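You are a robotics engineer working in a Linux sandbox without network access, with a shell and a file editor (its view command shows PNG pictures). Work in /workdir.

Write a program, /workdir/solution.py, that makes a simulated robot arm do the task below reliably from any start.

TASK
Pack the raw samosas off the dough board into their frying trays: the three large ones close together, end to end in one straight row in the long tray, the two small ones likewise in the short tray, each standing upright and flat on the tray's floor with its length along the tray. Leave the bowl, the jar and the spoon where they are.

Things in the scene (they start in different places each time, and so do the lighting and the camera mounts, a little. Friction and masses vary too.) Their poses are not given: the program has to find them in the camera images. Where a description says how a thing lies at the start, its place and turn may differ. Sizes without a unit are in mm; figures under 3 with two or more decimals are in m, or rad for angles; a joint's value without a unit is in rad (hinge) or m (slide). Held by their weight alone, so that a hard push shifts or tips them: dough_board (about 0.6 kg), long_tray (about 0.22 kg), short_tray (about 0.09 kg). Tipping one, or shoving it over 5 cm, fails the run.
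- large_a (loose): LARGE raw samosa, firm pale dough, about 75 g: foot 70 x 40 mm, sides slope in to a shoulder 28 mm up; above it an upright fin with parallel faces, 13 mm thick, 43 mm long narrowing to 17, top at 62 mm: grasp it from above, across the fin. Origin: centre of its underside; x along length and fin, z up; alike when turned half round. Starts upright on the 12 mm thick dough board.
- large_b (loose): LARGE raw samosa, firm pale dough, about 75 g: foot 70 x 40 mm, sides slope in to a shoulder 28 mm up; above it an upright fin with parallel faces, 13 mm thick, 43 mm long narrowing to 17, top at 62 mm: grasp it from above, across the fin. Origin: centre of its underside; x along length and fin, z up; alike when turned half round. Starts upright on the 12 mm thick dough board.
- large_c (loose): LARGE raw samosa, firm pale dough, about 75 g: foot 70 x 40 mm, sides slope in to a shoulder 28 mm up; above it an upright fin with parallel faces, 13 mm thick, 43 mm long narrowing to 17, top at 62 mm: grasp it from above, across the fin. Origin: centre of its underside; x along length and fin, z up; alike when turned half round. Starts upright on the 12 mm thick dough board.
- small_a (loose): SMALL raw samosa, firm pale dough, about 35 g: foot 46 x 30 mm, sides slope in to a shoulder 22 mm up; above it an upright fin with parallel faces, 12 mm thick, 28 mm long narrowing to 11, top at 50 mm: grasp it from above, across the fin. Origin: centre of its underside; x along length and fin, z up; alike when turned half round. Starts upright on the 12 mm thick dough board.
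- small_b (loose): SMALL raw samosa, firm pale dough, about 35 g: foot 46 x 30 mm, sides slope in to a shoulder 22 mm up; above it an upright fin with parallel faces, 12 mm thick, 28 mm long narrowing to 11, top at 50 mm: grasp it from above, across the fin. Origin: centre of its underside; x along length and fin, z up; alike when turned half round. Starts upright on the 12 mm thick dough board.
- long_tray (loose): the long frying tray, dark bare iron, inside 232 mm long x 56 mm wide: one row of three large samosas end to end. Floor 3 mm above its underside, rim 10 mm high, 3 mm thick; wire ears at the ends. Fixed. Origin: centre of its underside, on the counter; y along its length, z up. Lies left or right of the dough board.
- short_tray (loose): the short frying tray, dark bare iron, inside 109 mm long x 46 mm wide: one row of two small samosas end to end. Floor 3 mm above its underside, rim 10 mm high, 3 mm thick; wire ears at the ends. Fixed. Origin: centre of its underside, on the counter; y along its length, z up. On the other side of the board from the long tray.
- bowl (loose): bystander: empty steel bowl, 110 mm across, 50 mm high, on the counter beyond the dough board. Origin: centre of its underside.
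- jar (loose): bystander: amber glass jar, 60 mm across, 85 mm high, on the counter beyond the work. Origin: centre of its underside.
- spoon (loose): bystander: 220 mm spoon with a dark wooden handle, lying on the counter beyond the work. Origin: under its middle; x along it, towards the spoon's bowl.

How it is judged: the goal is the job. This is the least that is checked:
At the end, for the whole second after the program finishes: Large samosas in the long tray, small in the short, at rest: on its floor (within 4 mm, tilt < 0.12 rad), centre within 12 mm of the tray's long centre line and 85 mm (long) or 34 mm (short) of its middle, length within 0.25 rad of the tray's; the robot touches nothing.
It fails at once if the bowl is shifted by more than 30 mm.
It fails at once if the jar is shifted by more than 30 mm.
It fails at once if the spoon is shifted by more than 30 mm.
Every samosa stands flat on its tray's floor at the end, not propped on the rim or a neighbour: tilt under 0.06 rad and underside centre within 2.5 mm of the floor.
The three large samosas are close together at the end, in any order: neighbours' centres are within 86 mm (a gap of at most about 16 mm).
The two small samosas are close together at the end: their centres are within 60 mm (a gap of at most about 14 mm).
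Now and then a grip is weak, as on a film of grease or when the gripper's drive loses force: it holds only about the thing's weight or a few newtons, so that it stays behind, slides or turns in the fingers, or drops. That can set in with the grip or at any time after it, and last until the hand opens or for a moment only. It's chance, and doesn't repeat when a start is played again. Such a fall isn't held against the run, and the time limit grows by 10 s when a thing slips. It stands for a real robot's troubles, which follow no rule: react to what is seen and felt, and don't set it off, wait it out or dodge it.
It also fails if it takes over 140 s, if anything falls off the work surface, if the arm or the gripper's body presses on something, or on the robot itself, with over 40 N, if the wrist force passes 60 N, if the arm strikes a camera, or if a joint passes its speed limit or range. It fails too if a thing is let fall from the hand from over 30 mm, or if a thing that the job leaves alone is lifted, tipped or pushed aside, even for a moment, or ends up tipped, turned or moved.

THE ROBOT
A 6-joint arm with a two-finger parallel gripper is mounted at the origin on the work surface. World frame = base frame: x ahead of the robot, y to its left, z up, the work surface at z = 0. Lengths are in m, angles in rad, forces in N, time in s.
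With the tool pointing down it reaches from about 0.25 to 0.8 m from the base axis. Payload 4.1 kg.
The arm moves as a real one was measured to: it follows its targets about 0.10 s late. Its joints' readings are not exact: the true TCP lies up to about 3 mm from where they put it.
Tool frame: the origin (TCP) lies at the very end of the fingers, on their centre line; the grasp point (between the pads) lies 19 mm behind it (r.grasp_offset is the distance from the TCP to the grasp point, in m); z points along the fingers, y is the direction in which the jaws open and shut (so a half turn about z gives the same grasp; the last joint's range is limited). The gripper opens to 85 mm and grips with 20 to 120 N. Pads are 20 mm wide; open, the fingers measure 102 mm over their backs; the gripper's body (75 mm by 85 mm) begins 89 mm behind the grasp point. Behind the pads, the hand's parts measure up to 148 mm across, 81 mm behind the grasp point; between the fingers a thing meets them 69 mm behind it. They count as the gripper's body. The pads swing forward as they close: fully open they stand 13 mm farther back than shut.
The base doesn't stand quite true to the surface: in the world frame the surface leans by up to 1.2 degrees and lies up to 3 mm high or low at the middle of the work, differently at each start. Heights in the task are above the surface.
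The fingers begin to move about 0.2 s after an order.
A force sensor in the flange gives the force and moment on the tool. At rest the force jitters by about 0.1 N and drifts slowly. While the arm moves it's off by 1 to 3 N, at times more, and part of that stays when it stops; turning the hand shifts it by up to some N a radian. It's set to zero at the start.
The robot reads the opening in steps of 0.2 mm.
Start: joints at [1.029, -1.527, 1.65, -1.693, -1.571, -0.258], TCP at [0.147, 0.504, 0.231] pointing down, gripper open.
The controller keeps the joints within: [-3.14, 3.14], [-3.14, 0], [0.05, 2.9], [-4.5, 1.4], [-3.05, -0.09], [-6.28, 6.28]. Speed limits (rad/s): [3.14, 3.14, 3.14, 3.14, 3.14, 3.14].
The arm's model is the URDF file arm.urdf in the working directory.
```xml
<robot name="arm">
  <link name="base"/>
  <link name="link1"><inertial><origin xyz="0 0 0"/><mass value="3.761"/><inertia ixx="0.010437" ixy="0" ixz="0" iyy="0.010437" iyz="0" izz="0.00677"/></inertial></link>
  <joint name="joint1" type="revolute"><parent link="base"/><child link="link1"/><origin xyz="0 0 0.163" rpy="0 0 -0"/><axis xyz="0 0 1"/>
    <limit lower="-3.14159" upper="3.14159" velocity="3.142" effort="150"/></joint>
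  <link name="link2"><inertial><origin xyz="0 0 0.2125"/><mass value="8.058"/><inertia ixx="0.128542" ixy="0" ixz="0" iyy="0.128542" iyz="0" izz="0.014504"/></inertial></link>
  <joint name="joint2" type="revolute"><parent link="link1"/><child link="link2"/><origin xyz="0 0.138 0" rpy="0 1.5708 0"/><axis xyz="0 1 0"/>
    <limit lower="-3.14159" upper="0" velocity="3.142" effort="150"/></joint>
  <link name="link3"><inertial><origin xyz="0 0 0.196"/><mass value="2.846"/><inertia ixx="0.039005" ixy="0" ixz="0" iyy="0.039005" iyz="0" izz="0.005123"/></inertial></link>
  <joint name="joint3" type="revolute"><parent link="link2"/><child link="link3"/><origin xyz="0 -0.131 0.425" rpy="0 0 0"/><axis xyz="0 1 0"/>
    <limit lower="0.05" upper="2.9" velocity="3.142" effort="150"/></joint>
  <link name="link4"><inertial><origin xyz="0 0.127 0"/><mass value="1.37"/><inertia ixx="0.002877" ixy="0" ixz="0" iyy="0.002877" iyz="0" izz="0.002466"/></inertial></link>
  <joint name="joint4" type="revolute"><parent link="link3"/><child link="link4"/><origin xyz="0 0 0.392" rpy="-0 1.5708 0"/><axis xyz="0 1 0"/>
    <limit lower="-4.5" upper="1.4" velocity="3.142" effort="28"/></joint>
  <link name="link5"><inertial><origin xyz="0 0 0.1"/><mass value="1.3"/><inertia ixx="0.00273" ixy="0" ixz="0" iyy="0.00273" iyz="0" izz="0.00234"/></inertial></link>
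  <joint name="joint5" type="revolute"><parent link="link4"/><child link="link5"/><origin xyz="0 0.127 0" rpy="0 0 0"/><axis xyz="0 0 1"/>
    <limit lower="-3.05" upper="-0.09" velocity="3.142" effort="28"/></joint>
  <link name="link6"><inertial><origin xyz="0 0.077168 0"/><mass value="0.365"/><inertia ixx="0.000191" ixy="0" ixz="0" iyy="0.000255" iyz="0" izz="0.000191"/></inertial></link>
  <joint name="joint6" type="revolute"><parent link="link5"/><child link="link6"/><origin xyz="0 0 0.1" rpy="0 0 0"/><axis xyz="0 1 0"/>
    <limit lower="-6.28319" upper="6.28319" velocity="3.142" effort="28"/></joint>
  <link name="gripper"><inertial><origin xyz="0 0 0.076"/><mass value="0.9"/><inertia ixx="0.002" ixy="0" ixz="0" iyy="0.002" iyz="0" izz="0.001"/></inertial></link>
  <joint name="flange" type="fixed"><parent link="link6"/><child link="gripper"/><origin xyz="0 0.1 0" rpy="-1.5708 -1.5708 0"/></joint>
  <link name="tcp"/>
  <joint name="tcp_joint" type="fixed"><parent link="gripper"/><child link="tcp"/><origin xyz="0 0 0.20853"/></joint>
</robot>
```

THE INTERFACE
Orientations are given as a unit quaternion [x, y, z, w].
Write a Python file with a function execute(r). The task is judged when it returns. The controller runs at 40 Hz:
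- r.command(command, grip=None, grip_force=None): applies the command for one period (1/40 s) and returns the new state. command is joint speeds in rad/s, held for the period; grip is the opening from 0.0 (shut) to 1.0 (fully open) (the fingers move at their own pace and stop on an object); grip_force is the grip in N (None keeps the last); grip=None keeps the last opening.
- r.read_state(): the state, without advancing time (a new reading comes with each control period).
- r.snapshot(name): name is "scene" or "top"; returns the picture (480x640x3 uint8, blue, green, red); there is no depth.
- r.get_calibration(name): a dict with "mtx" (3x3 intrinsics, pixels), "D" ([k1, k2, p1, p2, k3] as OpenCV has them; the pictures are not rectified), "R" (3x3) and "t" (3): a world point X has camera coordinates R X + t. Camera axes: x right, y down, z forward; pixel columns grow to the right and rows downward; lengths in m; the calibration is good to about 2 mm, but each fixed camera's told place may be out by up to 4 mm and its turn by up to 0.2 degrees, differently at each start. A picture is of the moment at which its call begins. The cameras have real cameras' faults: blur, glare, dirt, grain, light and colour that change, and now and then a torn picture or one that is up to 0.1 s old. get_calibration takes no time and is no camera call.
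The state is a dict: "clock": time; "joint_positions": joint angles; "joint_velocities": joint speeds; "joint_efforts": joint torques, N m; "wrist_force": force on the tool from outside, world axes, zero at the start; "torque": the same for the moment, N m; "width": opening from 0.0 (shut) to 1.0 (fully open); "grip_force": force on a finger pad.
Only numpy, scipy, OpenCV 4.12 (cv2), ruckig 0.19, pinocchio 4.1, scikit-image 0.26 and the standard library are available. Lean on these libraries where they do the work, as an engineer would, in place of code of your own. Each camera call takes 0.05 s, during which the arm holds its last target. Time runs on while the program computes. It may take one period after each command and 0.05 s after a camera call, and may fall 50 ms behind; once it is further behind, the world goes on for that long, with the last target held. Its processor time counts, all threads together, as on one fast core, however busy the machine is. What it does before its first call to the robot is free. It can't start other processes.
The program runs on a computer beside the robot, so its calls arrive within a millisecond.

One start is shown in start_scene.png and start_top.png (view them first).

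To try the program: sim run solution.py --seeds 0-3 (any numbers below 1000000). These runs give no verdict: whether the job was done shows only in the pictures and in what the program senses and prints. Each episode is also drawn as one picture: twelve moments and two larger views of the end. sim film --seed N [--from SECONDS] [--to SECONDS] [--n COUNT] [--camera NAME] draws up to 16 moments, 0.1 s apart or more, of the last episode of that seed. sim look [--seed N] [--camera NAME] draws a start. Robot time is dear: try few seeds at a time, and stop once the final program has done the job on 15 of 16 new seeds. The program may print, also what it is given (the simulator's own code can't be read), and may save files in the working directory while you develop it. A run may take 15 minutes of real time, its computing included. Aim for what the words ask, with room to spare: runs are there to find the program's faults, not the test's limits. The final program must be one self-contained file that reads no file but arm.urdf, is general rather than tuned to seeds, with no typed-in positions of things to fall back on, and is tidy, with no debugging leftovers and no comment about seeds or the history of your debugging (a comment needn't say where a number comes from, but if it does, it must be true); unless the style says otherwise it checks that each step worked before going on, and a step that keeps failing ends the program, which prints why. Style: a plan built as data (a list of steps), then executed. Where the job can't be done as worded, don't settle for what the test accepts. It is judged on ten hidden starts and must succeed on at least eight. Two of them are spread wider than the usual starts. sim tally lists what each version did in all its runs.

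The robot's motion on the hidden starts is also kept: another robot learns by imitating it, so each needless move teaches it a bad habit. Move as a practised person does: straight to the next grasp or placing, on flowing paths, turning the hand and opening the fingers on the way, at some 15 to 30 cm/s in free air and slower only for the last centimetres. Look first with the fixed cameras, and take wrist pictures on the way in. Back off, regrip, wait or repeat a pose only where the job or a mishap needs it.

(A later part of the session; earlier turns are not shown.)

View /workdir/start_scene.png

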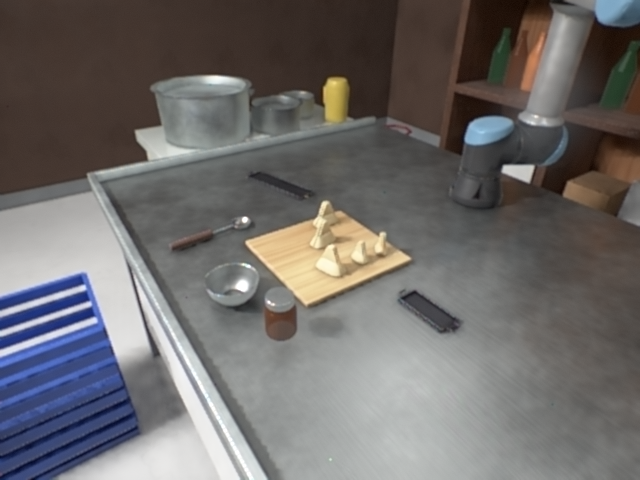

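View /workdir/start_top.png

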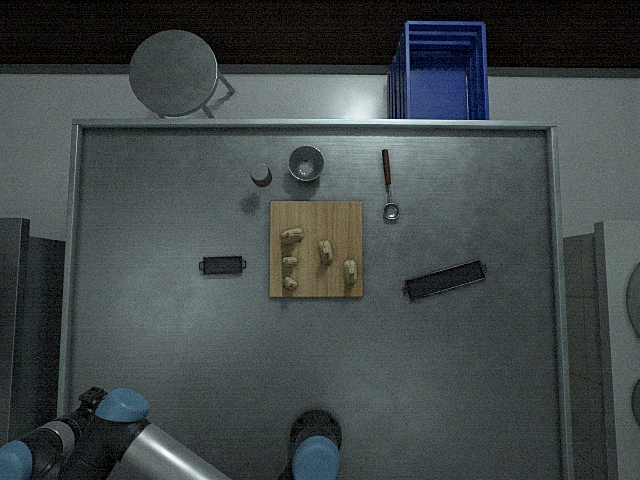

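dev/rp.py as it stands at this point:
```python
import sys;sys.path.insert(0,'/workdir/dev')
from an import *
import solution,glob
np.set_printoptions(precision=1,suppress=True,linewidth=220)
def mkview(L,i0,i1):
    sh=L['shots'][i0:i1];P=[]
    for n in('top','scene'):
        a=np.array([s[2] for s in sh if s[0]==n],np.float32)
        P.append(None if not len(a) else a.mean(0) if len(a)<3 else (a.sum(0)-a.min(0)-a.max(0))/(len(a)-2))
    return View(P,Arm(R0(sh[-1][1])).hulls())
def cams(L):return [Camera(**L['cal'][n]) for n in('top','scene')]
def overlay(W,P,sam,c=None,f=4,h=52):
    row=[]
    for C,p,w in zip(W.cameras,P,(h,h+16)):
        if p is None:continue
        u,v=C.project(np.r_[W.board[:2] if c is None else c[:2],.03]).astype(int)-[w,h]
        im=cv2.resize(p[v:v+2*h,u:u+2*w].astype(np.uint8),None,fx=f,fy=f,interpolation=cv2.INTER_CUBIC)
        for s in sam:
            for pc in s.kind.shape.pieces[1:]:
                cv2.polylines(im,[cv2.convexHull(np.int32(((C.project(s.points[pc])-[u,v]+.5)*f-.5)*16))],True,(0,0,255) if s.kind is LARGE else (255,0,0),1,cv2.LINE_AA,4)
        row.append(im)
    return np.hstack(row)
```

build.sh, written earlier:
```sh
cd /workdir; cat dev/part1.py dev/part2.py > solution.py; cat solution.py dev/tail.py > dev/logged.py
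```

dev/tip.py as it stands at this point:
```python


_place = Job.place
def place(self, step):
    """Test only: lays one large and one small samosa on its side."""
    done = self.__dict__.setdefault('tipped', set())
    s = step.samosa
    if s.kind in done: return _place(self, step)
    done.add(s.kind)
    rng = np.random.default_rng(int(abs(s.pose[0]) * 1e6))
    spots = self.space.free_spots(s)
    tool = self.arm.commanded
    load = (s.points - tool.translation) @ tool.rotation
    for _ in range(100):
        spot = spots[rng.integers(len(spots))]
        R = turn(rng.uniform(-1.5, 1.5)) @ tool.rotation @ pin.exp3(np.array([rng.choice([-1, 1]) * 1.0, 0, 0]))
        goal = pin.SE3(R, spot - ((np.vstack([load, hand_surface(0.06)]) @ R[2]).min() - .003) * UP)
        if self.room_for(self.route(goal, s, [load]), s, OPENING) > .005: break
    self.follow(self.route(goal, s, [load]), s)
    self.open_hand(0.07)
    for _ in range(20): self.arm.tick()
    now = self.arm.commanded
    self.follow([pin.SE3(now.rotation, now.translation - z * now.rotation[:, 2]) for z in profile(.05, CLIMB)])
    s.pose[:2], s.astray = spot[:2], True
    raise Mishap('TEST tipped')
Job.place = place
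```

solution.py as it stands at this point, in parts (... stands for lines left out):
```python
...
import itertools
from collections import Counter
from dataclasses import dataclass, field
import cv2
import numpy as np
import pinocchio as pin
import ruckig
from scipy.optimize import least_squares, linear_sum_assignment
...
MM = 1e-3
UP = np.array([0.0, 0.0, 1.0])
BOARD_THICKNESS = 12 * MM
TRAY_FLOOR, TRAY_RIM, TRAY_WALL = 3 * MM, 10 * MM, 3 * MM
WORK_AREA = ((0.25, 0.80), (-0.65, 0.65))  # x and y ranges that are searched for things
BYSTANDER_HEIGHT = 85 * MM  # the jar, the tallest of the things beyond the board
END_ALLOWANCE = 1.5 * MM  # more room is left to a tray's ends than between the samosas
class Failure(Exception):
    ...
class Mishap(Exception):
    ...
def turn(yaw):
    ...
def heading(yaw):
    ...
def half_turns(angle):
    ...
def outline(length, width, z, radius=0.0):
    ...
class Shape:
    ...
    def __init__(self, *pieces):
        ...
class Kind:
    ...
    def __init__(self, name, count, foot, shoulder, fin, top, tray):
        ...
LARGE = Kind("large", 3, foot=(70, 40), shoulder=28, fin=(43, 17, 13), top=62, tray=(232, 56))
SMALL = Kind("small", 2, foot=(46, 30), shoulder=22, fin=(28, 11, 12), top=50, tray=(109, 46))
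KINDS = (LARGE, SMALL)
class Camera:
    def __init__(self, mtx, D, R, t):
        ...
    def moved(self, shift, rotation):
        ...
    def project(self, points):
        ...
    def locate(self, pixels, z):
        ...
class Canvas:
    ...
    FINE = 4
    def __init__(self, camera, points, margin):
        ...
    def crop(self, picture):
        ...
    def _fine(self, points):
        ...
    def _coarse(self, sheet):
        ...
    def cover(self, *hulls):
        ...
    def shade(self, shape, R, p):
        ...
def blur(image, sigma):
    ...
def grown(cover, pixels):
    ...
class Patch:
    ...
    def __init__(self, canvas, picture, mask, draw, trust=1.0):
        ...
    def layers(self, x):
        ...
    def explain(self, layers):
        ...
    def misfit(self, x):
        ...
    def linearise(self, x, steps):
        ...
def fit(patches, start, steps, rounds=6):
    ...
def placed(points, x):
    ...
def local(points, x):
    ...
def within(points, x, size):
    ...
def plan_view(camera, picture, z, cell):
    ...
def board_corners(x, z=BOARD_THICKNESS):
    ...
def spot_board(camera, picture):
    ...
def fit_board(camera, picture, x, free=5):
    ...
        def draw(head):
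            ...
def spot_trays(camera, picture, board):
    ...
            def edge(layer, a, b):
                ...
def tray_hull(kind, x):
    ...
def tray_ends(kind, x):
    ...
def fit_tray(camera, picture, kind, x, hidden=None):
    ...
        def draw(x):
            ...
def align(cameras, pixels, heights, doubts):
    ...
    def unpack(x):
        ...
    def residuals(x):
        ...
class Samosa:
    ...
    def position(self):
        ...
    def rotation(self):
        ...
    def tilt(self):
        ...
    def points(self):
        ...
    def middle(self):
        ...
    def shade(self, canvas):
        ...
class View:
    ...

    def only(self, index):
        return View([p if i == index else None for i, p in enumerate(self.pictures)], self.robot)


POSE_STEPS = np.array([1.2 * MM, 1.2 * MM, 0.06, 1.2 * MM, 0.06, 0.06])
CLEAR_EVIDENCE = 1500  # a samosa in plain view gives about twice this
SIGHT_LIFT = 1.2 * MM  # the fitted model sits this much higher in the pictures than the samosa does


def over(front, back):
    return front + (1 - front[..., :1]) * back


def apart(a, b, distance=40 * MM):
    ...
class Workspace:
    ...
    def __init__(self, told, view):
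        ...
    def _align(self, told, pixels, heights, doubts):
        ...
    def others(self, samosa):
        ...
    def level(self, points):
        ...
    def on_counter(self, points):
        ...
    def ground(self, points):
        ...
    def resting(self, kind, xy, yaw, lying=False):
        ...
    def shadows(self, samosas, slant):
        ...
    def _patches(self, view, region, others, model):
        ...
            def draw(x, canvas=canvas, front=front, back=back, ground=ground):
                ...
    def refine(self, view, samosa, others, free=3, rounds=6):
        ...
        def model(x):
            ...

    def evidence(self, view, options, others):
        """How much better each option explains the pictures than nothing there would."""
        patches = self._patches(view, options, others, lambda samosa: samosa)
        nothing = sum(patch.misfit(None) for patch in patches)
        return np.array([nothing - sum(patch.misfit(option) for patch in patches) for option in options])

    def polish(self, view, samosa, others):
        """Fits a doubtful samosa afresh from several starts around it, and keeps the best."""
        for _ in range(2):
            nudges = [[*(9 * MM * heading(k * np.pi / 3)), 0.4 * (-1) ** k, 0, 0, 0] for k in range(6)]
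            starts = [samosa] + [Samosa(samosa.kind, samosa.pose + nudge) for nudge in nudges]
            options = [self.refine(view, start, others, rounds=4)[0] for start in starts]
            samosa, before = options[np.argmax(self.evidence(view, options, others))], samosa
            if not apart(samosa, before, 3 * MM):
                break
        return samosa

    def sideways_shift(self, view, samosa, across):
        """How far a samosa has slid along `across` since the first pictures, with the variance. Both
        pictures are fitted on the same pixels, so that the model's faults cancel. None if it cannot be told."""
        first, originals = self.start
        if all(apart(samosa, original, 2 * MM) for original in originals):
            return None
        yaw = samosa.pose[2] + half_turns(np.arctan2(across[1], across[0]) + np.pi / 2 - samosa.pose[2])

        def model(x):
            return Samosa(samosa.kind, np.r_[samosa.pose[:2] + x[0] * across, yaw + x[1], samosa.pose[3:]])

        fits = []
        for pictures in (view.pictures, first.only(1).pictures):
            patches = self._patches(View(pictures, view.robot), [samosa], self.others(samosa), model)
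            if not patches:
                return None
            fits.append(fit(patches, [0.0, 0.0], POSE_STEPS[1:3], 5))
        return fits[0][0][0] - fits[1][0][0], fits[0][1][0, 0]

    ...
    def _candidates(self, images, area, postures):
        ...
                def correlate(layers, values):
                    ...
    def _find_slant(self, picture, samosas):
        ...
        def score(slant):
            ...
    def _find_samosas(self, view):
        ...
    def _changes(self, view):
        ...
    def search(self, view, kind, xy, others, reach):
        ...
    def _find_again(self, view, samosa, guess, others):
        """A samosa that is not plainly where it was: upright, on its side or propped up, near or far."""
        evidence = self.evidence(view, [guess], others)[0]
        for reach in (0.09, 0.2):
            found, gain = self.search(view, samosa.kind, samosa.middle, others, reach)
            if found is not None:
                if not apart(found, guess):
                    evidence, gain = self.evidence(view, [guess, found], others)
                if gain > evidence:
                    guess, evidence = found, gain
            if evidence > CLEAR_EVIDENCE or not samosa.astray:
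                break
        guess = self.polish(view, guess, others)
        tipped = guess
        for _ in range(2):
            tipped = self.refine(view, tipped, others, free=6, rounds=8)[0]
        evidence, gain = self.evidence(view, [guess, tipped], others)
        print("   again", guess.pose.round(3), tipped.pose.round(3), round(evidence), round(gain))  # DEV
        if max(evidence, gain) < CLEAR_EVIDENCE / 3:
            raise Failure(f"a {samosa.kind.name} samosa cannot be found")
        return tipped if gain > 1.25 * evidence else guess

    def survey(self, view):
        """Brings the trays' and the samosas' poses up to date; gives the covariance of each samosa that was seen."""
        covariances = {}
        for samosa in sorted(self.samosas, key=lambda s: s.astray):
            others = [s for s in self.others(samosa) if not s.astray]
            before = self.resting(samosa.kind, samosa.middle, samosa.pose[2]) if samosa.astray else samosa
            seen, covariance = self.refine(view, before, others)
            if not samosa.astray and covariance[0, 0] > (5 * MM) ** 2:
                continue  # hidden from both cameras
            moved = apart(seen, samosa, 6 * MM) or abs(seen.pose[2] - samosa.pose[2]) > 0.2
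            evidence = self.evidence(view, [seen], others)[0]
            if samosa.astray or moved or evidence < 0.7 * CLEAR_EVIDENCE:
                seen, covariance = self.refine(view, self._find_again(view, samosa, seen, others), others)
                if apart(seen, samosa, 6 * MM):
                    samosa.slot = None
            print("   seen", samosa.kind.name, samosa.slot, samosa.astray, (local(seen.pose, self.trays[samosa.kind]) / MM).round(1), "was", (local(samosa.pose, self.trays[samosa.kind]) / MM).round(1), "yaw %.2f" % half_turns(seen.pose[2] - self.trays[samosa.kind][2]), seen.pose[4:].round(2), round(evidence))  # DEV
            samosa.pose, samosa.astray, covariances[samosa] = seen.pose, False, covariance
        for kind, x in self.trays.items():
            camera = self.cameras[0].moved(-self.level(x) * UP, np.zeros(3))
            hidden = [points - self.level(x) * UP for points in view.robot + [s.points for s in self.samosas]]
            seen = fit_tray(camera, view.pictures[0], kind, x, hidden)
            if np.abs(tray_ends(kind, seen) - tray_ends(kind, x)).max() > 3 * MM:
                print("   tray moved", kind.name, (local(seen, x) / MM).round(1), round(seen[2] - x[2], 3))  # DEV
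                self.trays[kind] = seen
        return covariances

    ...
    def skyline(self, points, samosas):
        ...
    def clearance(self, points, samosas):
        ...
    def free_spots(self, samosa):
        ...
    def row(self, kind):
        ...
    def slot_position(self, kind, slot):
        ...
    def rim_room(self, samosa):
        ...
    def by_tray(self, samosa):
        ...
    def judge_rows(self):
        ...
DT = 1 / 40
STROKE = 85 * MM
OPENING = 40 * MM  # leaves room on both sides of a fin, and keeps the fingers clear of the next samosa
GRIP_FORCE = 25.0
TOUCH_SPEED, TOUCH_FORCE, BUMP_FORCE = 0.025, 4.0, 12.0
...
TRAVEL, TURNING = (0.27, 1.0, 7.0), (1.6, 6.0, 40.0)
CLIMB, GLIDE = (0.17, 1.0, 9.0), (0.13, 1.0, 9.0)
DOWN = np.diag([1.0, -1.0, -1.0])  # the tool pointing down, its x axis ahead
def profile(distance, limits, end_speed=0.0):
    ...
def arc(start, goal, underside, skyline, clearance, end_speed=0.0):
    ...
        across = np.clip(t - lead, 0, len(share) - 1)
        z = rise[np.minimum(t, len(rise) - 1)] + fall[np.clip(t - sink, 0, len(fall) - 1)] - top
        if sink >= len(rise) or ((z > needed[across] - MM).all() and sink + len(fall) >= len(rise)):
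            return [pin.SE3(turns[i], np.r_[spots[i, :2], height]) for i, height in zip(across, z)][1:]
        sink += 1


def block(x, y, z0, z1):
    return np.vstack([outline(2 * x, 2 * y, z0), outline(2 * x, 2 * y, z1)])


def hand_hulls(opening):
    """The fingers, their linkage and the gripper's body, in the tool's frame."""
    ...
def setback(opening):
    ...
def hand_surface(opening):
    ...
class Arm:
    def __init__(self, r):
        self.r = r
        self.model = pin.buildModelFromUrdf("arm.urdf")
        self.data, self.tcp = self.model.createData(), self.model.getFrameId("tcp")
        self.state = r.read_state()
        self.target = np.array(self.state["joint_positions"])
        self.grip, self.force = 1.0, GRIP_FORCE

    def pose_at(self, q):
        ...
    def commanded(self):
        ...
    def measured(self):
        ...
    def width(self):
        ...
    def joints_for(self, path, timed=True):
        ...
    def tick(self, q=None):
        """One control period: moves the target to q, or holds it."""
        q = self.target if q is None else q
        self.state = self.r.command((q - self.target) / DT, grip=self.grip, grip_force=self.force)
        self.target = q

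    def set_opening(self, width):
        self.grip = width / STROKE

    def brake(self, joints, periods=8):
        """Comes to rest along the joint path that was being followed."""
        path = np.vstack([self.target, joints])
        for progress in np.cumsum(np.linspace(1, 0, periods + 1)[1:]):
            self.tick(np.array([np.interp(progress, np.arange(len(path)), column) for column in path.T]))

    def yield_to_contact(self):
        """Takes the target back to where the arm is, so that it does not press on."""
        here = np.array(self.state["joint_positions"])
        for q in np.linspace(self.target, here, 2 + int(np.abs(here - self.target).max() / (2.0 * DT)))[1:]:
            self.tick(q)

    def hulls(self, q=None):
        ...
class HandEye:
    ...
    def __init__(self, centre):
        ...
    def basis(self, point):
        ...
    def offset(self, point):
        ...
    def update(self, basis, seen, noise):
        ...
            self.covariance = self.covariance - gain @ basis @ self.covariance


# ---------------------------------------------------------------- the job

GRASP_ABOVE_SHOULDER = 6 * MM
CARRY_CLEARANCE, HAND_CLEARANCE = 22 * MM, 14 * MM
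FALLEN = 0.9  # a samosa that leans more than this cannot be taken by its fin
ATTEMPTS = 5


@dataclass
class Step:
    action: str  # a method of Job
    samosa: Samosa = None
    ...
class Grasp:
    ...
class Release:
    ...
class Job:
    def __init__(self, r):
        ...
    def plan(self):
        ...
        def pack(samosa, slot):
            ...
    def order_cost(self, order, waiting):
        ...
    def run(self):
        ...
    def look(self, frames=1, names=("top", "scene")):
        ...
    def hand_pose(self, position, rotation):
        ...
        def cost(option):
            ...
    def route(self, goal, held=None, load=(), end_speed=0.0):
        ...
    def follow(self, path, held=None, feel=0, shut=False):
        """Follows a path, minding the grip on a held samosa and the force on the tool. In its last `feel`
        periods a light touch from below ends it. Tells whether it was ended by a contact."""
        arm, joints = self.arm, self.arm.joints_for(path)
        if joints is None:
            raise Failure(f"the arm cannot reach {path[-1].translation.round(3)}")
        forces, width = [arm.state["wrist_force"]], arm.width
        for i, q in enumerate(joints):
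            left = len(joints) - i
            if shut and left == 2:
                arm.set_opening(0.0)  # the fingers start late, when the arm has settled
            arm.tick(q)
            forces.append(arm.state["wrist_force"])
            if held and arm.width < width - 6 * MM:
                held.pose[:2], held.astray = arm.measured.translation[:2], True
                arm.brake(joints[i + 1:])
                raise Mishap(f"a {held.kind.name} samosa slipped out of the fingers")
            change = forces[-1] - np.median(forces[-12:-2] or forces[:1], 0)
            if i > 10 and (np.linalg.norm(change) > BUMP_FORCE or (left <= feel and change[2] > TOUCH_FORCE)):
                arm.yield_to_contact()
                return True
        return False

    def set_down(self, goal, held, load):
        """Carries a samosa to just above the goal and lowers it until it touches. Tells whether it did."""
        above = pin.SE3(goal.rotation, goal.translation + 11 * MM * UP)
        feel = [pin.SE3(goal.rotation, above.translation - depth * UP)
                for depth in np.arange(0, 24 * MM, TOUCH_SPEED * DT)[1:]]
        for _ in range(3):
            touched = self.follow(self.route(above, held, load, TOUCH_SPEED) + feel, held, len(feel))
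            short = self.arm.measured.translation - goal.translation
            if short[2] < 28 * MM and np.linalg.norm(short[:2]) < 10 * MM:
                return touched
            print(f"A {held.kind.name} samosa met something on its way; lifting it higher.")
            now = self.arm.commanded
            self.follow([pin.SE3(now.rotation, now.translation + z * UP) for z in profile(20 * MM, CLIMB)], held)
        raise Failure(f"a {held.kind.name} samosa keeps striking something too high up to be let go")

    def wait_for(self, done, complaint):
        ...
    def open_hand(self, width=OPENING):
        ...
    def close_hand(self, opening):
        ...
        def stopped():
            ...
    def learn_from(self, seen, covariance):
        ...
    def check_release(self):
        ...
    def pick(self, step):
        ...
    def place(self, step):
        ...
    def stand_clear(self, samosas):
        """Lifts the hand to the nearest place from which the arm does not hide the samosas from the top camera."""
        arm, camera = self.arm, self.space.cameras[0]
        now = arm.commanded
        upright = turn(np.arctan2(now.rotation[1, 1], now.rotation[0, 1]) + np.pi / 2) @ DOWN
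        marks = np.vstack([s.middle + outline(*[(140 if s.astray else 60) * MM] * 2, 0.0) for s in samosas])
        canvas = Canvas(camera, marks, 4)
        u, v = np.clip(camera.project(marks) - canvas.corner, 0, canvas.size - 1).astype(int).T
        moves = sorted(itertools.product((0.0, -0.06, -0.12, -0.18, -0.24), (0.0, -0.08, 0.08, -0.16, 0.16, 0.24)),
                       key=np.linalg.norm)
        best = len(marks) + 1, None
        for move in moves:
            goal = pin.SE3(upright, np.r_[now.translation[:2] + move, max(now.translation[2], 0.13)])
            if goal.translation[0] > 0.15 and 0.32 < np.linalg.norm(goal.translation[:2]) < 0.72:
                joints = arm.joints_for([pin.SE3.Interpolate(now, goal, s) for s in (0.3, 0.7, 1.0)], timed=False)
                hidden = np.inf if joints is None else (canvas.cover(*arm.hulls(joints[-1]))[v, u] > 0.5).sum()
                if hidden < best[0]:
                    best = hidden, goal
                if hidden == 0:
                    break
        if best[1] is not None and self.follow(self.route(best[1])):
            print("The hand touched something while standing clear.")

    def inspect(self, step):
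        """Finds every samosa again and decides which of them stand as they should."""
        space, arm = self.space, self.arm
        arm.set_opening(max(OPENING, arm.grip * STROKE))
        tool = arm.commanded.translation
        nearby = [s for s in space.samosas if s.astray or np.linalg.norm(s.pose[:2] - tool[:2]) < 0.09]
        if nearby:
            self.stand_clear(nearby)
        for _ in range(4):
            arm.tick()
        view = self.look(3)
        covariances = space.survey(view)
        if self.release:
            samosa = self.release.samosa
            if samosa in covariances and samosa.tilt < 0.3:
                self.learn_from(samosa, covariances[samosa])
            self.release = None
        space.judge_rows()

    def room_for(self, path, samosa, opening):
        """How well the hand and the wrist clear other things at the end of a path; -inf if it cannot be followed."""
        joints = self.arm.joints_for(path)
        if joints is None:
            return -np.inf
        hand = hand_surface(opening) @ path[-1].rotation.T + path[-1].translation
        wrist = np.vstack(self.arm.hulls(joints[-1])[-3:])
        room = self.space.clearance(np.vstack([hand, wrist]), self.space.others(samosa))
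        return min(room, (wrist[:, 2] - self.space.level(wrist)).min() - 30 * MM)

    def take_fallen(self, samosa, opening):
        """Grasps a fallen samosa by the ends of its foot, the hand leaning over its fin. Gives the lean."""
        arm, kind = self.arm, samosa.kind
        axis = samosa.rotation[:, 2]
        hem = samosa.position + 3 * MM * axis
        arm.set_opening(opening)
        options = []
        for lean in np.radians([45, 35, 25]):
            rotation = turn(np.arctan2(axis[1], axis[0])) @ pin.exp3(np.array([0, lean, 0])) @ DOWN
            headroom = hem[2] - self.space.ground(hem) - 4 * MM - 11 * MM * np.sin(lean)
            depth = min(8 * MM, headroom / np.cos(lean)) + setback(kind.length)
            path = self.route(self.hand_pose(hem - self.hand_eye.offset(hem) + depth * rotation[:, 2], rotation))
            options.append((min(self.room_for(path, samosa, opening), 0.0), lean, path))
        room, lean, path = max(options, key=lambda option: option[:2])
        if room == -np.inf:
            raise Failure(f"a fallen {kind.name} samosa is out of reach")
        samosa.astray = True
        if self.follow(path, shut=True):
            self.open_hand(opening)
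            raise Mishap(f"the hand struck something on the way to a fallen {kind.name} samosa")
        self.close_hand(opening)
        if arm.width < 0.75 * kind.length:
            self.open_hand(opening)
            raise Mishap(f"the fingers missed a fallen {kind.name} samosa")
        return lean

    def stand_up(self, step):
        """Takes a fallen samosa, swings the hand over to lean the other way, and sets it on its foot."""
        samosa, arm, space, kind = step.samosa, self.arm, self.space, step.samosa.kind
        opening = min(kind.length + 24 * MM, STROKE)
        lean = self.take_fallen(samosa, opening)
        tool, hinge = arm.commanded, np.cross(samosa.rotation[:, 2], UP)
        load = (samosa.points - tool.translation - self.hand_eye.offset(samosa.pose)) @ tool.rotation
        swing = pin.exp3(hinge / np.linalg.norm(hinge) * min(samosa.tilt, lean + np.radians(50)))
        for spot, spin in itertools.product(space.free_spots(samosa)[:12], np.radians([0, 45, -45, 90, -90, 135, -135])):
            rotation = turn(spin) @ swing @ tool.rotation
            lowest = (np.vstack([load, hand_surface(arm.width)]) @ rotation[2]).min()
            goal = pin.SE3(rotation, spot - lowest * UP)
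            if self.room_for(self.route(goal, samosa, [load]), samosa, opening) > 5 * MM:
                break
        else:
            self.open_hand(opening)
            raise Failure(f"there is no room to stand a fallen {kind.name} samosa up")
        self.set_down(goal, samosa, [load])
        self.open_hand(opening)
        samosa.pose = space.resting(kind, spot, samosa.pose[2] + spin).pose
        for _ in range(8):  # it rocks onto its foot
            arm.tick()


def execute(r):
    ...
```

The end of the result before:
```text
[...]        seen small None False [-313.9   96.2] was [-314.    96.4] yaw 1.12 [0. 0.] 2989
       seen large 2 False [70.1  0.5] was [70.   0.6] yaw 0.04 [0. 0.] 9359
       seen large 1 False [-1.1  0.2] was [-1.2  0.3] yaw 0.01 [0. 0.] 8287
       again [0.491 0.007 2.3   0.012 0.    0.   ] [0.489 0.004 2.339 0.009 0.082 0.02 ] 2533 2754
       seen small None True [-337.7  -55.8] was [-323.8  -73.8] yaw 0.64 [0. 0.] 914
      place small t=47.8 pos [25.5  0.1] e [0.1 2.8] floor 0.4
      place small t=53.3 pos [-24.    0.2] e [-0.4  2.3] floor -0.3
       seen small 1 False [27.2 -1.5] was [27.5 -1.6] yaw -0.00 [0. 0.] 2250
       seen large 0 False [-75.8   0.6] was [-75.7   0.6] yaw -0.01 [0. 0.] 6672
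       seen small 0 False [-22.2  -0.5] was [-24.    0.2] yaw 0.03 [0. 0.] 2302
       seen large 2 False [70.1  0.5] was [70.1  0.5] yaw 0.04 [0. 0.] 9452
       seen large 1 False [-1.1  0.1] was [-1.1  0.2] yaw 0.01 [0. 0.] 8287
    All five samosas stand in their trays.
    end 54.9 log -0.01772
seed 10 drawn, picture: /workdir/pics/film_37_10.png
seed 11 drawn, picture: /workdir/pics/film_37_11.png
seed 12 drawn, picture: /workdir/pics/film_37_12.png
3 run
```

```bash
cd /workdir; sim film --seed 10 --from 52 --to 57.5 --n 16; cat > dev/t9.py <<'E'
from rp import *
for k in ('-0.03468','-0.01772'):
    L=load(k);T=trace(L)
    for e in L['ev']:
        m=(T[:,0]>e[1])&(T[:,0]<e[2]-.35)
        if e[0] in('place','stand_up'):print(e[0],round(e[1],1),'mingrip %.0f'%T[m,11].min(),'F',np.abs(T[m,9]).max().round())
L=load('-0.03468');plot(trace(L),'data/v2.png',51,58)
W=Workspace(cams(L),mkview(L,0,8));e=[e for e in L['ev'] if e[0]=='inspect'][-2];V=mkview(L,e[3],e[4])
s=[Samosa(SMALL,p) for p,_ in e[6] if abs(p[4])>1]
cv2.imwrite('data/v.png',np.vstack([overlay(W,V.pictures,s,s[0].pose,7,30),overlay(W,V.pictures,[],s[0].pose,7,30)]))
print(L['states'][-1][2]['joint_positions'])
E
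python dev/t9.py
```

View /workdir/data/v.png

```text
picture: /workdir/pics/part_0_10.png
place 5.8 mingrip 0 F 3.0
place 14.1 mingrip 1 F 1.0
place 19.4 mingrip 27 F 3.0
place 24.7 mingrip 2 F 2.0
place 30.0 mingrip 27 F 3.0
place 35.6 mingrip 27 F 2.0
place 40.8 mingrip 0 F 17.0
place 48.7 mingrip 27 F 2.0
stand_up 51.7 mingrip 0 F 18.0
place 5.8 mingrip 0 F 2.0
place 14.6 mingrip 27 F 3.0
place 21.5 mingrip 5 F 2.0
place 30.9 mingrip 27 F 2.0
place 37.3 mingrip 0 F 3.0
place 44.8 mingrip 27 F 2.0
place 50.5 mingrip 27 F 2.0
[-0.8 -1.2  2.7 -3.5 -0.8 -4.1]
```

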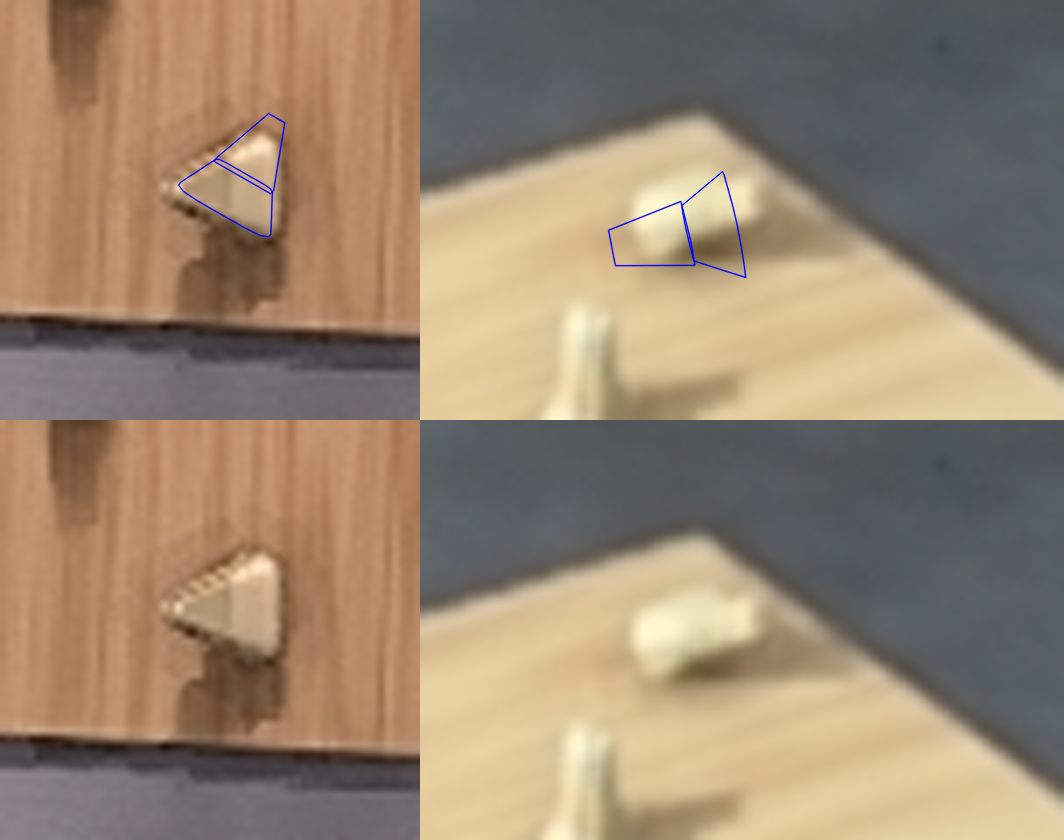

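View /workdir/pics/part_0_10.png

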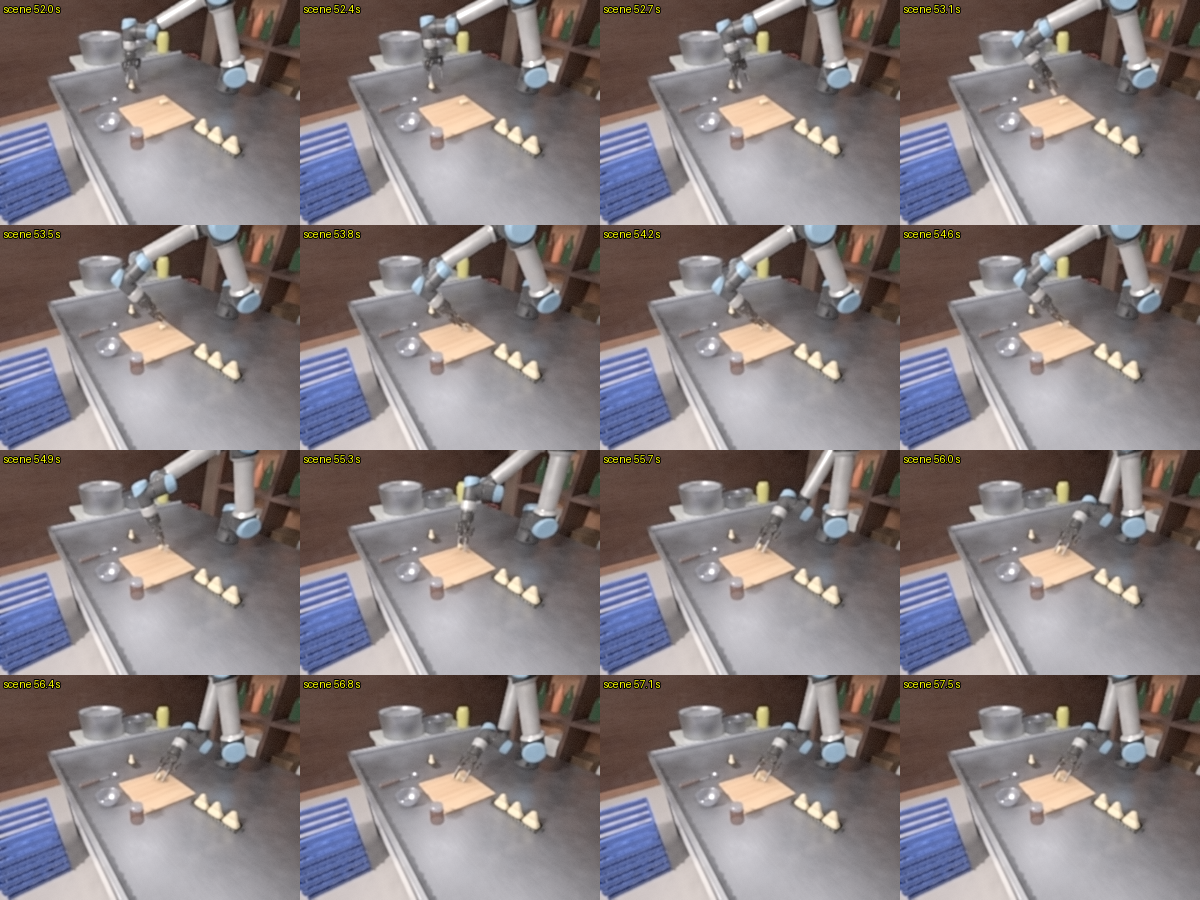

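```bash
cd /workdir; python - <<'E'
s=open('dev/part1.py').read()
a=s.index("    def polish(");b=s.index("    def sideways_shift")
s=s[:a]+'''    def best_of(self, view, starts, others):
        options = [self.refine(view, start, others, rounds=4)[0] for start in starts]
        return options[np.argmax(self.evidence(view, options, others))]

    def polish(self, view, samosa, others):
        """Fits a doubtful samosa afresh from several starts around it, and keeps the best."""
        nudges = [[*(9 * MM * heading(k * np.pi / 3)), 0.4 * (-1) ** k, 0, 0, 0] for k in range(6)]
        for _ in range(2):
            before = samosa
            samosa = self.best_of(view, [samosa] + [Samosa(samosa.kind, samosa.pose + n) for n in nudges], others)
            if not apart(samosa, before, 3 * MM):
                break
        return samosa

'''+s[b:]
a=s.index("        for reach in (0.09, 0.2):");b=s.index("        tipped = guess\n")
s=s[:a]+'''        if evidence < 2 * CLEAR_EVIDENCE:
            for reach in (0.09, 0.2):
                found, gain = self.search(view, samosa.kind, samosa.middle, others, reach)
                if found is not None:
                    if not apart(found, guess):
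                        evidence, gain = self.evidence(view, [guess, found], others)
                    if gain > evidence:
                        guess, evidence = found, gain
                if evidence > CLEAR_EVIDENCE or not samosa.astray:
                    break
        if evidence < 2 * CLEAR_EVIDENCE or guess.tilt > FALLEN:  # on its side it is a triangle, easily mistaken
            lying = [self.resting(guess.kind, guess.middle, guess.pose[2] + k * np.pi / 5, True) for k in range(10)]
            guess = self.polish(view, self.best_of(view, [guess] + lying, others), others)
'''+s[b:]
s=s.replace('''            if samosa.astray or moved or evidence < 0.7 * CLEAR_EVIDENCE:
''','''            if not (samosa.astray or moved or self.in_sight(view, samosa)):
                continue  # the scene camera alone cannot better what is known
            if samosa.astray or moved or evidence < 0.7 * CLEAR_EVIDENCE:
''')
s=s.replace('''    def survey(self''','''    def in_sight(self, view, samosa):
        """Whether the top camera sees most of a samosa past the robot."""
        canvas = Canvas(self.cameras[0], samosa.points, 1)
        return canvas.cover(*view.robot)[canvas.cover(samosa.points) > 0.5].mean() < 0.3

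    def survey(self''')
s=s.replace("SIGHT_LIFT = ","FALLEN = 0.9  # a samosa that leans more than this cannot be taken by its fin\nSIGHT_LIFT = ",1)
open('dev/part1.py','w').write(s)

s=open('dev/part2.py').read()
s=s.replace("FALLEN = 0.9  # a samosa that leans more than this cannot be taken by its fin\n","")
a=s.index("        forces, width = [arm.state");b=s.index("    def set_down")
s=s[:a]+'''        joints = np.vstack([arm.target, joints])
        z = [pose.translation[2] for pose in [arm.commanded] + path]
        forces, width, progress, weak = [arm.state["wrist_force"]], arm.width, 0.0, False
        while progress < len(path):
            i, pace = int(progress), 1.0
            if weak and z[i] > z[i + 1]:  # the samosa may hang lower than it was taken, and land early
                speed = 1.4 * TOUCH_SPEED + 3.0 * max(0.0, z[i] - z[-1] - 35 * MM)
                pace = min(1.0, speed * DT / (z[i] - z[i + 1]))
            if shut and len(path) - i == 2:
                arm.set_opening(0.0)  # the fingers start late, when the arm has settled
            progress += pace
            arm.tick(along_path(joints, progress))
            forces.append(arm.state["wrist_force"])
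            if held and arm.width < width - 6 * MM:
                held.pose[:2], held.astray = arm.measured.translation[:2], True
                for step in np.linspace(pace, 0, 10)[1:]:
                    progress += step
                    arm.tick(along_path(joints, progress))
                raise Mishap(f"a {held.kind.name} samosa slipped out of the fingers")
            weak |= bool(held) and arm.state["grip_force"] < GRIP_FORCE / 2
            change = forces[-1] - np.median(forces[-12:-2] or forces[:1], 0)
            touch = len(path) - i <= feel and change[2] > TOUCH_FORCE
            if i > 10 and (touch or np.linalg.norm(change) > BUMP_FORCE):
                arm.yield_to_contact()
                return True
        return False

'''+s[b:]
a=s.index("    def brake(");b=s.index("    def yield_to")
s=s[:a]+s[b:]
s=s.replace('''def block(x''','''def along_path(joints, progress):
    """Joint angles at a fractional index into a joint path."""
    return np.array([np.interp(progress, np.arange(len(joints)), column) for column in joints.T])


def block(x''')
a=s.index("        best = len(marks) + 1, None");b=s.index("    def inspect")
s=s[:a]+'''        options = []
        for move in moves:
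            goal = pin.SE3(upright, np.r_[now.translation[:2] + move, max(now.translation[2], 0.13)])
            if goal.translation[0] > 0.15 and 0.34 < np.linalg.norm(goal.translation[:2]) < 0.72:
                joints = arm.joints_for([pin.SE3.Interpolate(now, goal, s) for s in (0.3, 0.7, 1.0)], timed=False)
                if joints is not None:
                    options.append(((canvas.cover(*arm.hulls(joints[-1]))[v, u] > 0.5).sum(), goal))
                    if sum(hidden == 0 for hidden, _ in options) == 2:
                        break
        for _, goal in sorted(options, key=lambda option: option[0]):
            path = self.route(goal)
            if arm.joints_for(path) is not None:
                if self.follow(path):
                    print("The hand touched something while standing clear.")
                return
        raise Failure("the arm finds no place from which to look")

'''+s[b:]
s=s.replace('''        if joints is None:
            return -np.inf''','''        if joints is None or joints[:, 2].max() > 2.5:  # a folded elbow brings the wrist against the arm
            return -np.inf''')
s=s.replace("lean + np.radians(50)","lean + np.radians(42)")
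s=s.replace("        self.grip, self.force = 1.0, GRIP_FORCE\n","        self.grip = 1.0\n").replace("grip_force=self.force","grip_force=GRIP_FORCE")
open('dev/part2.py','w').write(s)
E
sed -i 's/rng.choice(\[-1, 1\]) \* 1.0/rng.choice([-1, 1]) * 1.25/; s/joints\[:, 2\]//' dev/tip.py
cat > dev/drop.py <<'E'


_place = Job.place
def place(self, step):
    """Test only: lets go of the first three samosas somewhere on the way."""
    done = self.__dict__.setdefault('dropped', [])
    s = step.samosa
    if s in done or len(done) >= 4: return _place(self, step)
    done.append(s)
    rng = np.random.default_rng(int(abs(s.pose[0]) * 1e6))
    arm = self.arm; tick = arm.tick; n = [0]
    dist = np.linalg.norm(self.space.trays[s.kind][:2] - s.pose[:2])
    at = int(rng.uniform(8, 12 + dist / .27 * 40))
    def t(q=None):
        n[0] += 1
        if n[0] == at: arm.grip = (arm.width + .006) / STROKE
        if n[0] == at + 5: arm.grip = 0.
        tick(q)
    arm.tick = t
    try: return _place(self, step)
    finally: del arm.tick
Job.place = place
E
echo 'cat solution.py dev/drop.py dev/tail.py > dev/logged_drop.py' >> dev/build.sh; sh dev/build.sh; sim run dev/logged_tip.py --seeds 13-15 | grep -v "False \["; sim run dev/logged_drop.py --seeds 16-18 | grep -v "False \["
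```

```text
seed 13: ran (53.88 s, 5.25 s of it while the program computed)
  peaks (forces smoothed over 0.04 s; joint_speed as a share of its limit): {'wrist_N': 19.01, 'joint_speed': 0.71}
  printed:
      place large t=8.9 pos [-572.   241.8] e [0.8 0.1] floor 9000.0
    At 8.9 s TEST tipped.
       again [ 0.558  0.216 -0.094  0.001  0.     0.   ] [ 0.558  0.216 -0.095  0.003  0.012  0.011] 6166 6310
       seen large None True [-544.2  227.9] was [-572.   241.8] yaw 1.19 [0. 0.] 909
      place large t=17.7 pos [74.9  0.1] e [ 0.3 -1.4] floor -0.9
      place large t=23.2 pos [-0.2  0.2] e [-0.4  0.8] floor 0.4
      place large t=30.6 pos [-73.6   0.2] e [-0.5  0.1] floor 0.4
    At 30.6 s a large samosa touched down 5 mm early.
       again [ 0.475 -0.3   -1.264  0.003  0.     0.   ] [ 4.750e-01 -3.000e-01 -1.264e+00  3.000e-03 -4.000e-03 -1.000e-03] 5076 5099
       seen large None True [-73.2   0.1] was [-73.6   0.2] yaw 0.02 [0. 0.] 4952
      place small t=37.7 pos [-279.3 -235.9] e [-0.9  0.4] floor 9000.0
    At 37.7 s TEST tipped.
       again [ 0.621 -0.048  3.044  0.012  0.     0.   ] [ 0.62  -0.048  3.012  0.012  0.033 -0.065] 2693 2774
       seen small None True [-269.9 -234.5] was [-279.3 -235.9] yaw -1.43 [0. 0.] 1391
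      place small t=45.3 pos [25.5 -0.2] e [-0.9  0.4] floor 1.1
      place small t=51.0 pos [-26.4  -0.6] e [-1.7  0.5] floor 1.8
    All five samosas stand in their trays.
    end 52.5 log 0.00008
seed 14: ran (53.11 s, 5.03 s of it while the program computed)
  peaks (forces smoothed over 0.04 s; joint_speed as a share of its limit): {'wrist_N': 17.69, 'joint_speed': 0.65}
  printed:
      place large t=9.0 pos [-634.4  -46.1] e [1.8 1.1] floor 9000.0
    At 9.0 s TEST tipped.
       again [ 3.890e-01 -2.130e-01  2.051e+00  1.000e-03  0.000e+00  0.000e+00] [ 3.890e-01 -2.130e-01  2.052e+00  1.000e-03  8.000e-03  5.000e-03] 5008 5020
       seen large None True [-649.9  -27.6] was [-634.4  -46.1] yaw 0.76 [0. 0.] 1146
      place large t=17.9 pos [74.9 -0.2] e [1.8 1.1] floor 1.1
      place large t=25.2 pos [-3.5 -0.1] e [-0.6  2.8] floor 1.1
      place large t=30.9 pos [-76.6  -0.1] e [-0.6  1.9] floor 1.1
      place small t=36.9 pos [-323.7  -42.4] e [-1.   1.6] floor 9000.0
    At 36.9 s TEST tipped.
       again [0.608 0.096 0.168 0.011 0.    0.   ] [0.608 0.096 0.161 0.01  0.001 0.002] 2954 2964
       seen small None True [-338.2  -45.5] was [-323.7  -42.4] yaw -1.11 [0. 0.] 1661
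      place small t=44.9 pos [25.3  0.2] e [-1.   1.6] floor 0.3
      place small t=50.2 pos [-25.2   0.5] e [-1.7  2.3] floor 2.4
    All five samosas stand in their trays.
    end 51.8 log -0.02689
seed 15: ran (51.08 s, 3.91 s of it while the program computed)
  peaks (forces smoothed over 0.04 s; joint_speed as a share of its limit): {'wrist_N': 16.96, 'joint_speed': 0.62}
  printed:
      place large t=9.3 pos [-614.   -50.9] e [-2.4  1.3] floor 9000.0
    At 9.3 s TEST tipped.
       again [3.820e-01 2.210e-01 2.484e+00 2.000e-03 0.000e+00 0.000e+00] [ 3.820e-01  2.210e-01  2.485e+00  3.000e-03 -6.000e-03 -2.000e-03] 6057 6108
       seen large None True [-603.5  -63.4] was [-614.   -50.9] yaw 0.75 [0. 0.] 1576
      place large t=18.5 pos [75.2  0.2] e [-2.4  1.3] floor -2.3
      place large t=23.9 pos [-1.   0.2] e [-2.1  2.4] floor -2.3
      place large t=29.4 pos [-75.    0.3] e [-2.1  2.3] floor -2.3
      place small t=35.5 pos [ 67.3 189.8] e [-2.2  2.3] floor 9000.0
    At 35.5 s TEST tipped.
       again [0.381 0.294 1.186 0.004 0.    0.   ] [ 0.382  0.295  1.133  0.006  0.007 -0.026] 4638 5032
       seen small None True [ 64.6 181.4] was [ 67.3 189.8] yaw -0.61 [0. 0.] 4439
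      place small t=43.6 pos [25.4 -0.5] e [-2.2  2.3] floor -1.1
      place small t=48.0 pos [-26.3  -0.6] e [-2.3  1.7] floor -0.2
    All five samosas stand in their trays.
    end 49.7 log -0.00092
seed 13 drawn, picture: /workdir/pics/film_40_13.png
seed 14 drawn, picture: /workdir/pics/film_40_14.png
seed 15 drawn, picture: /workdir/pics/film_40_15.png
3 run
seed 16: ran (11.33 s, 1.88 s of it while the program computed)
  peaks (forces smoothed over 0.04 s; joint_speed as a share of its limit): {'wrist_N': 47.41, 'joint_speed': 0.35}
  printed:
    A large samosa met something on its way; lifting it higher.
    A large samosa met something on its way; lifting it higher.
    A large samosa met something on its way; lifting it higher.
      place large t=10.0 pos [-235.9  -26.7] e [-1.2 -1.2] floor 9000.0
    Stopped: a large samosa keeps striking something too high up to be let go.
    end 10.0 log 0.01358
seed 17: ran (61.88 s, 8.03 s of it while the program computed)
  peaks (forces smoothed over 0.04 s; joint_speed as a share of its limit): {'wrist_N': 17.31, 'joint_speed': 0.54}
  printed:
      place large t=7.2 pos [-210.2   59.1] e [-1.5  0.3] floor 9000.0
    At 7.2 s a large samosa slipped out of the fingers.
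       again [0.457 0.132 1.488 0.012 0.    0.   ] [0.457 0.132 1.477 0.016 0.033 0.032] 7945 8858
       seen large None True [-221.6   77.3] was [-210.2   59.1] yaw -0.27 [0. 0.] 661
      place large t=14.1 pos [74.9 -0.4] e [-1.5  0.3] floor 3.8
      place large t=18.7 pos [-256.2   17.2] e [-1.6  0.6] floor 3.8
    At 18.7 s a large samosa slipped out of the fingers.
       again [0.474 0.433 1.77  0.005 0.    0.   ] [ 0.479  0.435  1.718  0.011  0.021 -0.018] 6185 7505
       again [0.461 0.168 0.135 0.    0.    0.   ] [ 0.461  0.167  0.141  0.004  0.028 -0.009] 2709 3416
       again [0.533 0.09  1.021 0.012 0.    0.   ] [0.532 0.089 0.992 0.017 0.014 0.015] 4592 4841
       seen large None True [-276.6    9.9] was [-256.2   17.2] yaw -0.75 [0. 0.] 1174
      place large t=25.7 pos [74.8 -0.2] e [-1.6  0.6] floor 3.8
      place large t=31.1 pos [ 1.7 -0.4] e [-1.8  0.4] floor 3.3
      place large t=35.4 pos [-103.3   -6.7] e [-1.9 -0.5] floor 3.3
    At 35.4 s a large samosa slipped out of the fingers.
       again [5.250e-01 2.400e-01 1.517e+00 1.000e-03 0.000e+00 0.000e+00] [ 0.525  0.239  1.526  0.012  0.063 -0.239] 2990 8232
       seen large None True [-128.5   -9.4] was [-103.3   -6.7] yaw -0.23 [ 0.06 -0.24] 1656
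      place large t=41.7 pos [-74.   -0.2] e [-1.9 -0.5] floor 3.7
      place small t=45.6 pos [-147.5  144.6] e [-1.8 -0.3] floor 9000.0
    At 45.6 s a small samosa slipped out of the fingers.
       again [ 0.615 -0.098  0.663  0.012  0.     0.   ] [ 0.615 -0.098  0.683  0.012  0.002 -0.007] 3269 3278
       seen small None True [-177.2  162. ] was [-147.5  144.6] yaw -1.11 [0. 0.] 659
      place small t=52.2 pos [25.8  0.3] e [-1.8 -0.3] floor -2.9
      place small t=58.9 pos [-26.    0.2] e [-1.9  0.3] floor -2.9
    At 58.9 s a small samosa touched down 7 mm early.
       again [ 0.49  -0.278 -1.357  0.002  0.     0.   ] [ 4.900e-01 -2.780e-01 -1.344e+00 -1.000e-03  2.400e-02  4.400e-02] 3135 3253
       seen small None True [-28.7   1.2] was [-26.    0.2] yaw -0.00 [0. 0.] 3035
    All five samosas stand in their trays.
    end 60.5 log 0.00163
seed 18: ran (61.68 s, 11.13 s of it while the program computed)
  peaks (forces smoothed over 0.04 s; joint_speed as a share of its limit): {'wrist_N': 59.65, 'joint_speed': 0.5}
  printed:
      place large t=6.8 pos [-200.6   -9.6] e [-1.4  0.5] floor 9000.0
    At 6.8 s a large samosa slipped out of the fingers.
       again [ 4.60e-01  2.29e-01  1.91e+00 -1.00e-03  0.00e+00  0.00e+00] [ 4.610e-01  2.300e-01  1.915e+00  1.000e-03 -2.100e-02  3.000e-03] 6829 7165
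       seen large None True [-165.1   -6.8] was [-200.6   -9.6] yaw 0.31 [0. 0.] 1271
      place large t=13.8 pos [74.9 -0.2] e [-1.4  0.5] floor 1.0
      place large t=19.6 pos [-0.  -0.4] e [-0.7  1.7] floor 1.0
    At 19.6 s a large samosa touched down 25 mm early.
       again [0.448 0.384 1.476 0.002 0.    0.   ] [0.448 0.385 1.478 0.004 0.031 0.005] 8662 9503
       seen large None True [-10.1   0.7] was [-0.  -0.4] yaw -0.13 [0. 0.] 8341
      place large t=24.7 pos [ 0.2 -0.5] e [-0.7  1.7] floor -0.1
      place large t=29.4 pos [-74.5  -1.1] e [-0.8  1.4] floor -0.1
    At 29.4 s a large samosa touched down 27 mm early.
       again [0.442 0.46  1.757 0.002 0.    0.   ] [0.44  0.456 1.641 0.013 0.143 0.024] 3294 6355
       again [0.451 0.315 1.605 0.002 0.    0.   ] [ 0.451  0.316  1.582  0.003 -0.018 -0.109] 5929 8340
       again [ 0.431  0.524  1.488 -0.002  0.     0.   ] [ 0.431  0.528  1.581  0.004  0.018 -0.007] 3348 8624
       seen large None True [134.3  13.1] was [-74.5  -1.1] yaw -0.02 [ 0.02 -0.01] -1149
       tray moved large [8.1 8.2] -0.008
    At 37.5 s the fingers struck something on the way to a large samosa.
       again [0.434 0.454 1.593 0.002 0.    0.   ] [ 0.432  0.453  1.566  0.004  0.04  -0.003] 7189 9239
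       seen large None True [51.4  6.8] was [53.9 -1.2] yaw -0.03 [ 0.04 -0.  ] 6792
       tray moved large [11.8  2.1] -0.005
    A large samosa met something on its way; lifting it higher.
      place large t=43.9 pos [74.8 -0.1] e [-0.8  1.4] floor -0.1
    At 43.9 s a large samosa touched down 6 mm early.
       again [ 0.425  0.56   1.678 -0.002  0.     0.   ] [4.280e-01 5.600e-01 1.654e+00 4.000e-03 3.600e-02 1.000e-03] 8406 9849
       again [4.340e-01 4.830e-01 1.585e+00 1.000e-03 0.000e+00 0.000e+00] [ 0.434  0.484  1.577  0.005  0.05  -0.004] 8307 9376
       seen large None True [69.3  2.2] was [74.8 -0.1] yaw -0.01 [0. 0.] 8022
       tray moved large [11.1  7. ] 0.019
      place large t=50.7 pos [75.  -0.4] e [-0.8  1.4] floor 0.0
      place large t=55.0 pos [-1.  -0.2] e [-0.7  1.4] floor 0.0
      place large t=58.3 pos [-70.4  -0.5] e [-0.7  1.4] floor 0.0
    At 58.3 s a large samosa touched down 12 mm early.
       again [4.27e-01 5.04e-01 1.55e+00 1.00e-03 0.00e+00 0.00e+00] [ 0.428  0.505  1.56   0.004  0.007 -0.008] 8808 9425
       again [4.320e-01 3.520e-01 1.568e+00 1.000e-03 0.000e+00 0.000e+00] [ 0.432  0.351  1.559  0.006  0.028 -0.205] 3080 9159
       seen large None True [-73.5   0.9] was [-70.4  -0.5] yaw -0.06 [ 0.03 -0.21] 3020
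    Stopped: the step 'pick' keeps failing.
    end 60.3 log -0.00824
seed 16 drawn, picture: /workdir/pics/film_43_16.png
seed 17 drawn, picture: /workdir/pics/film_43_17.png
seed 18 drawn, picture: /workdir/pics/film_43_18.png
3 run
```

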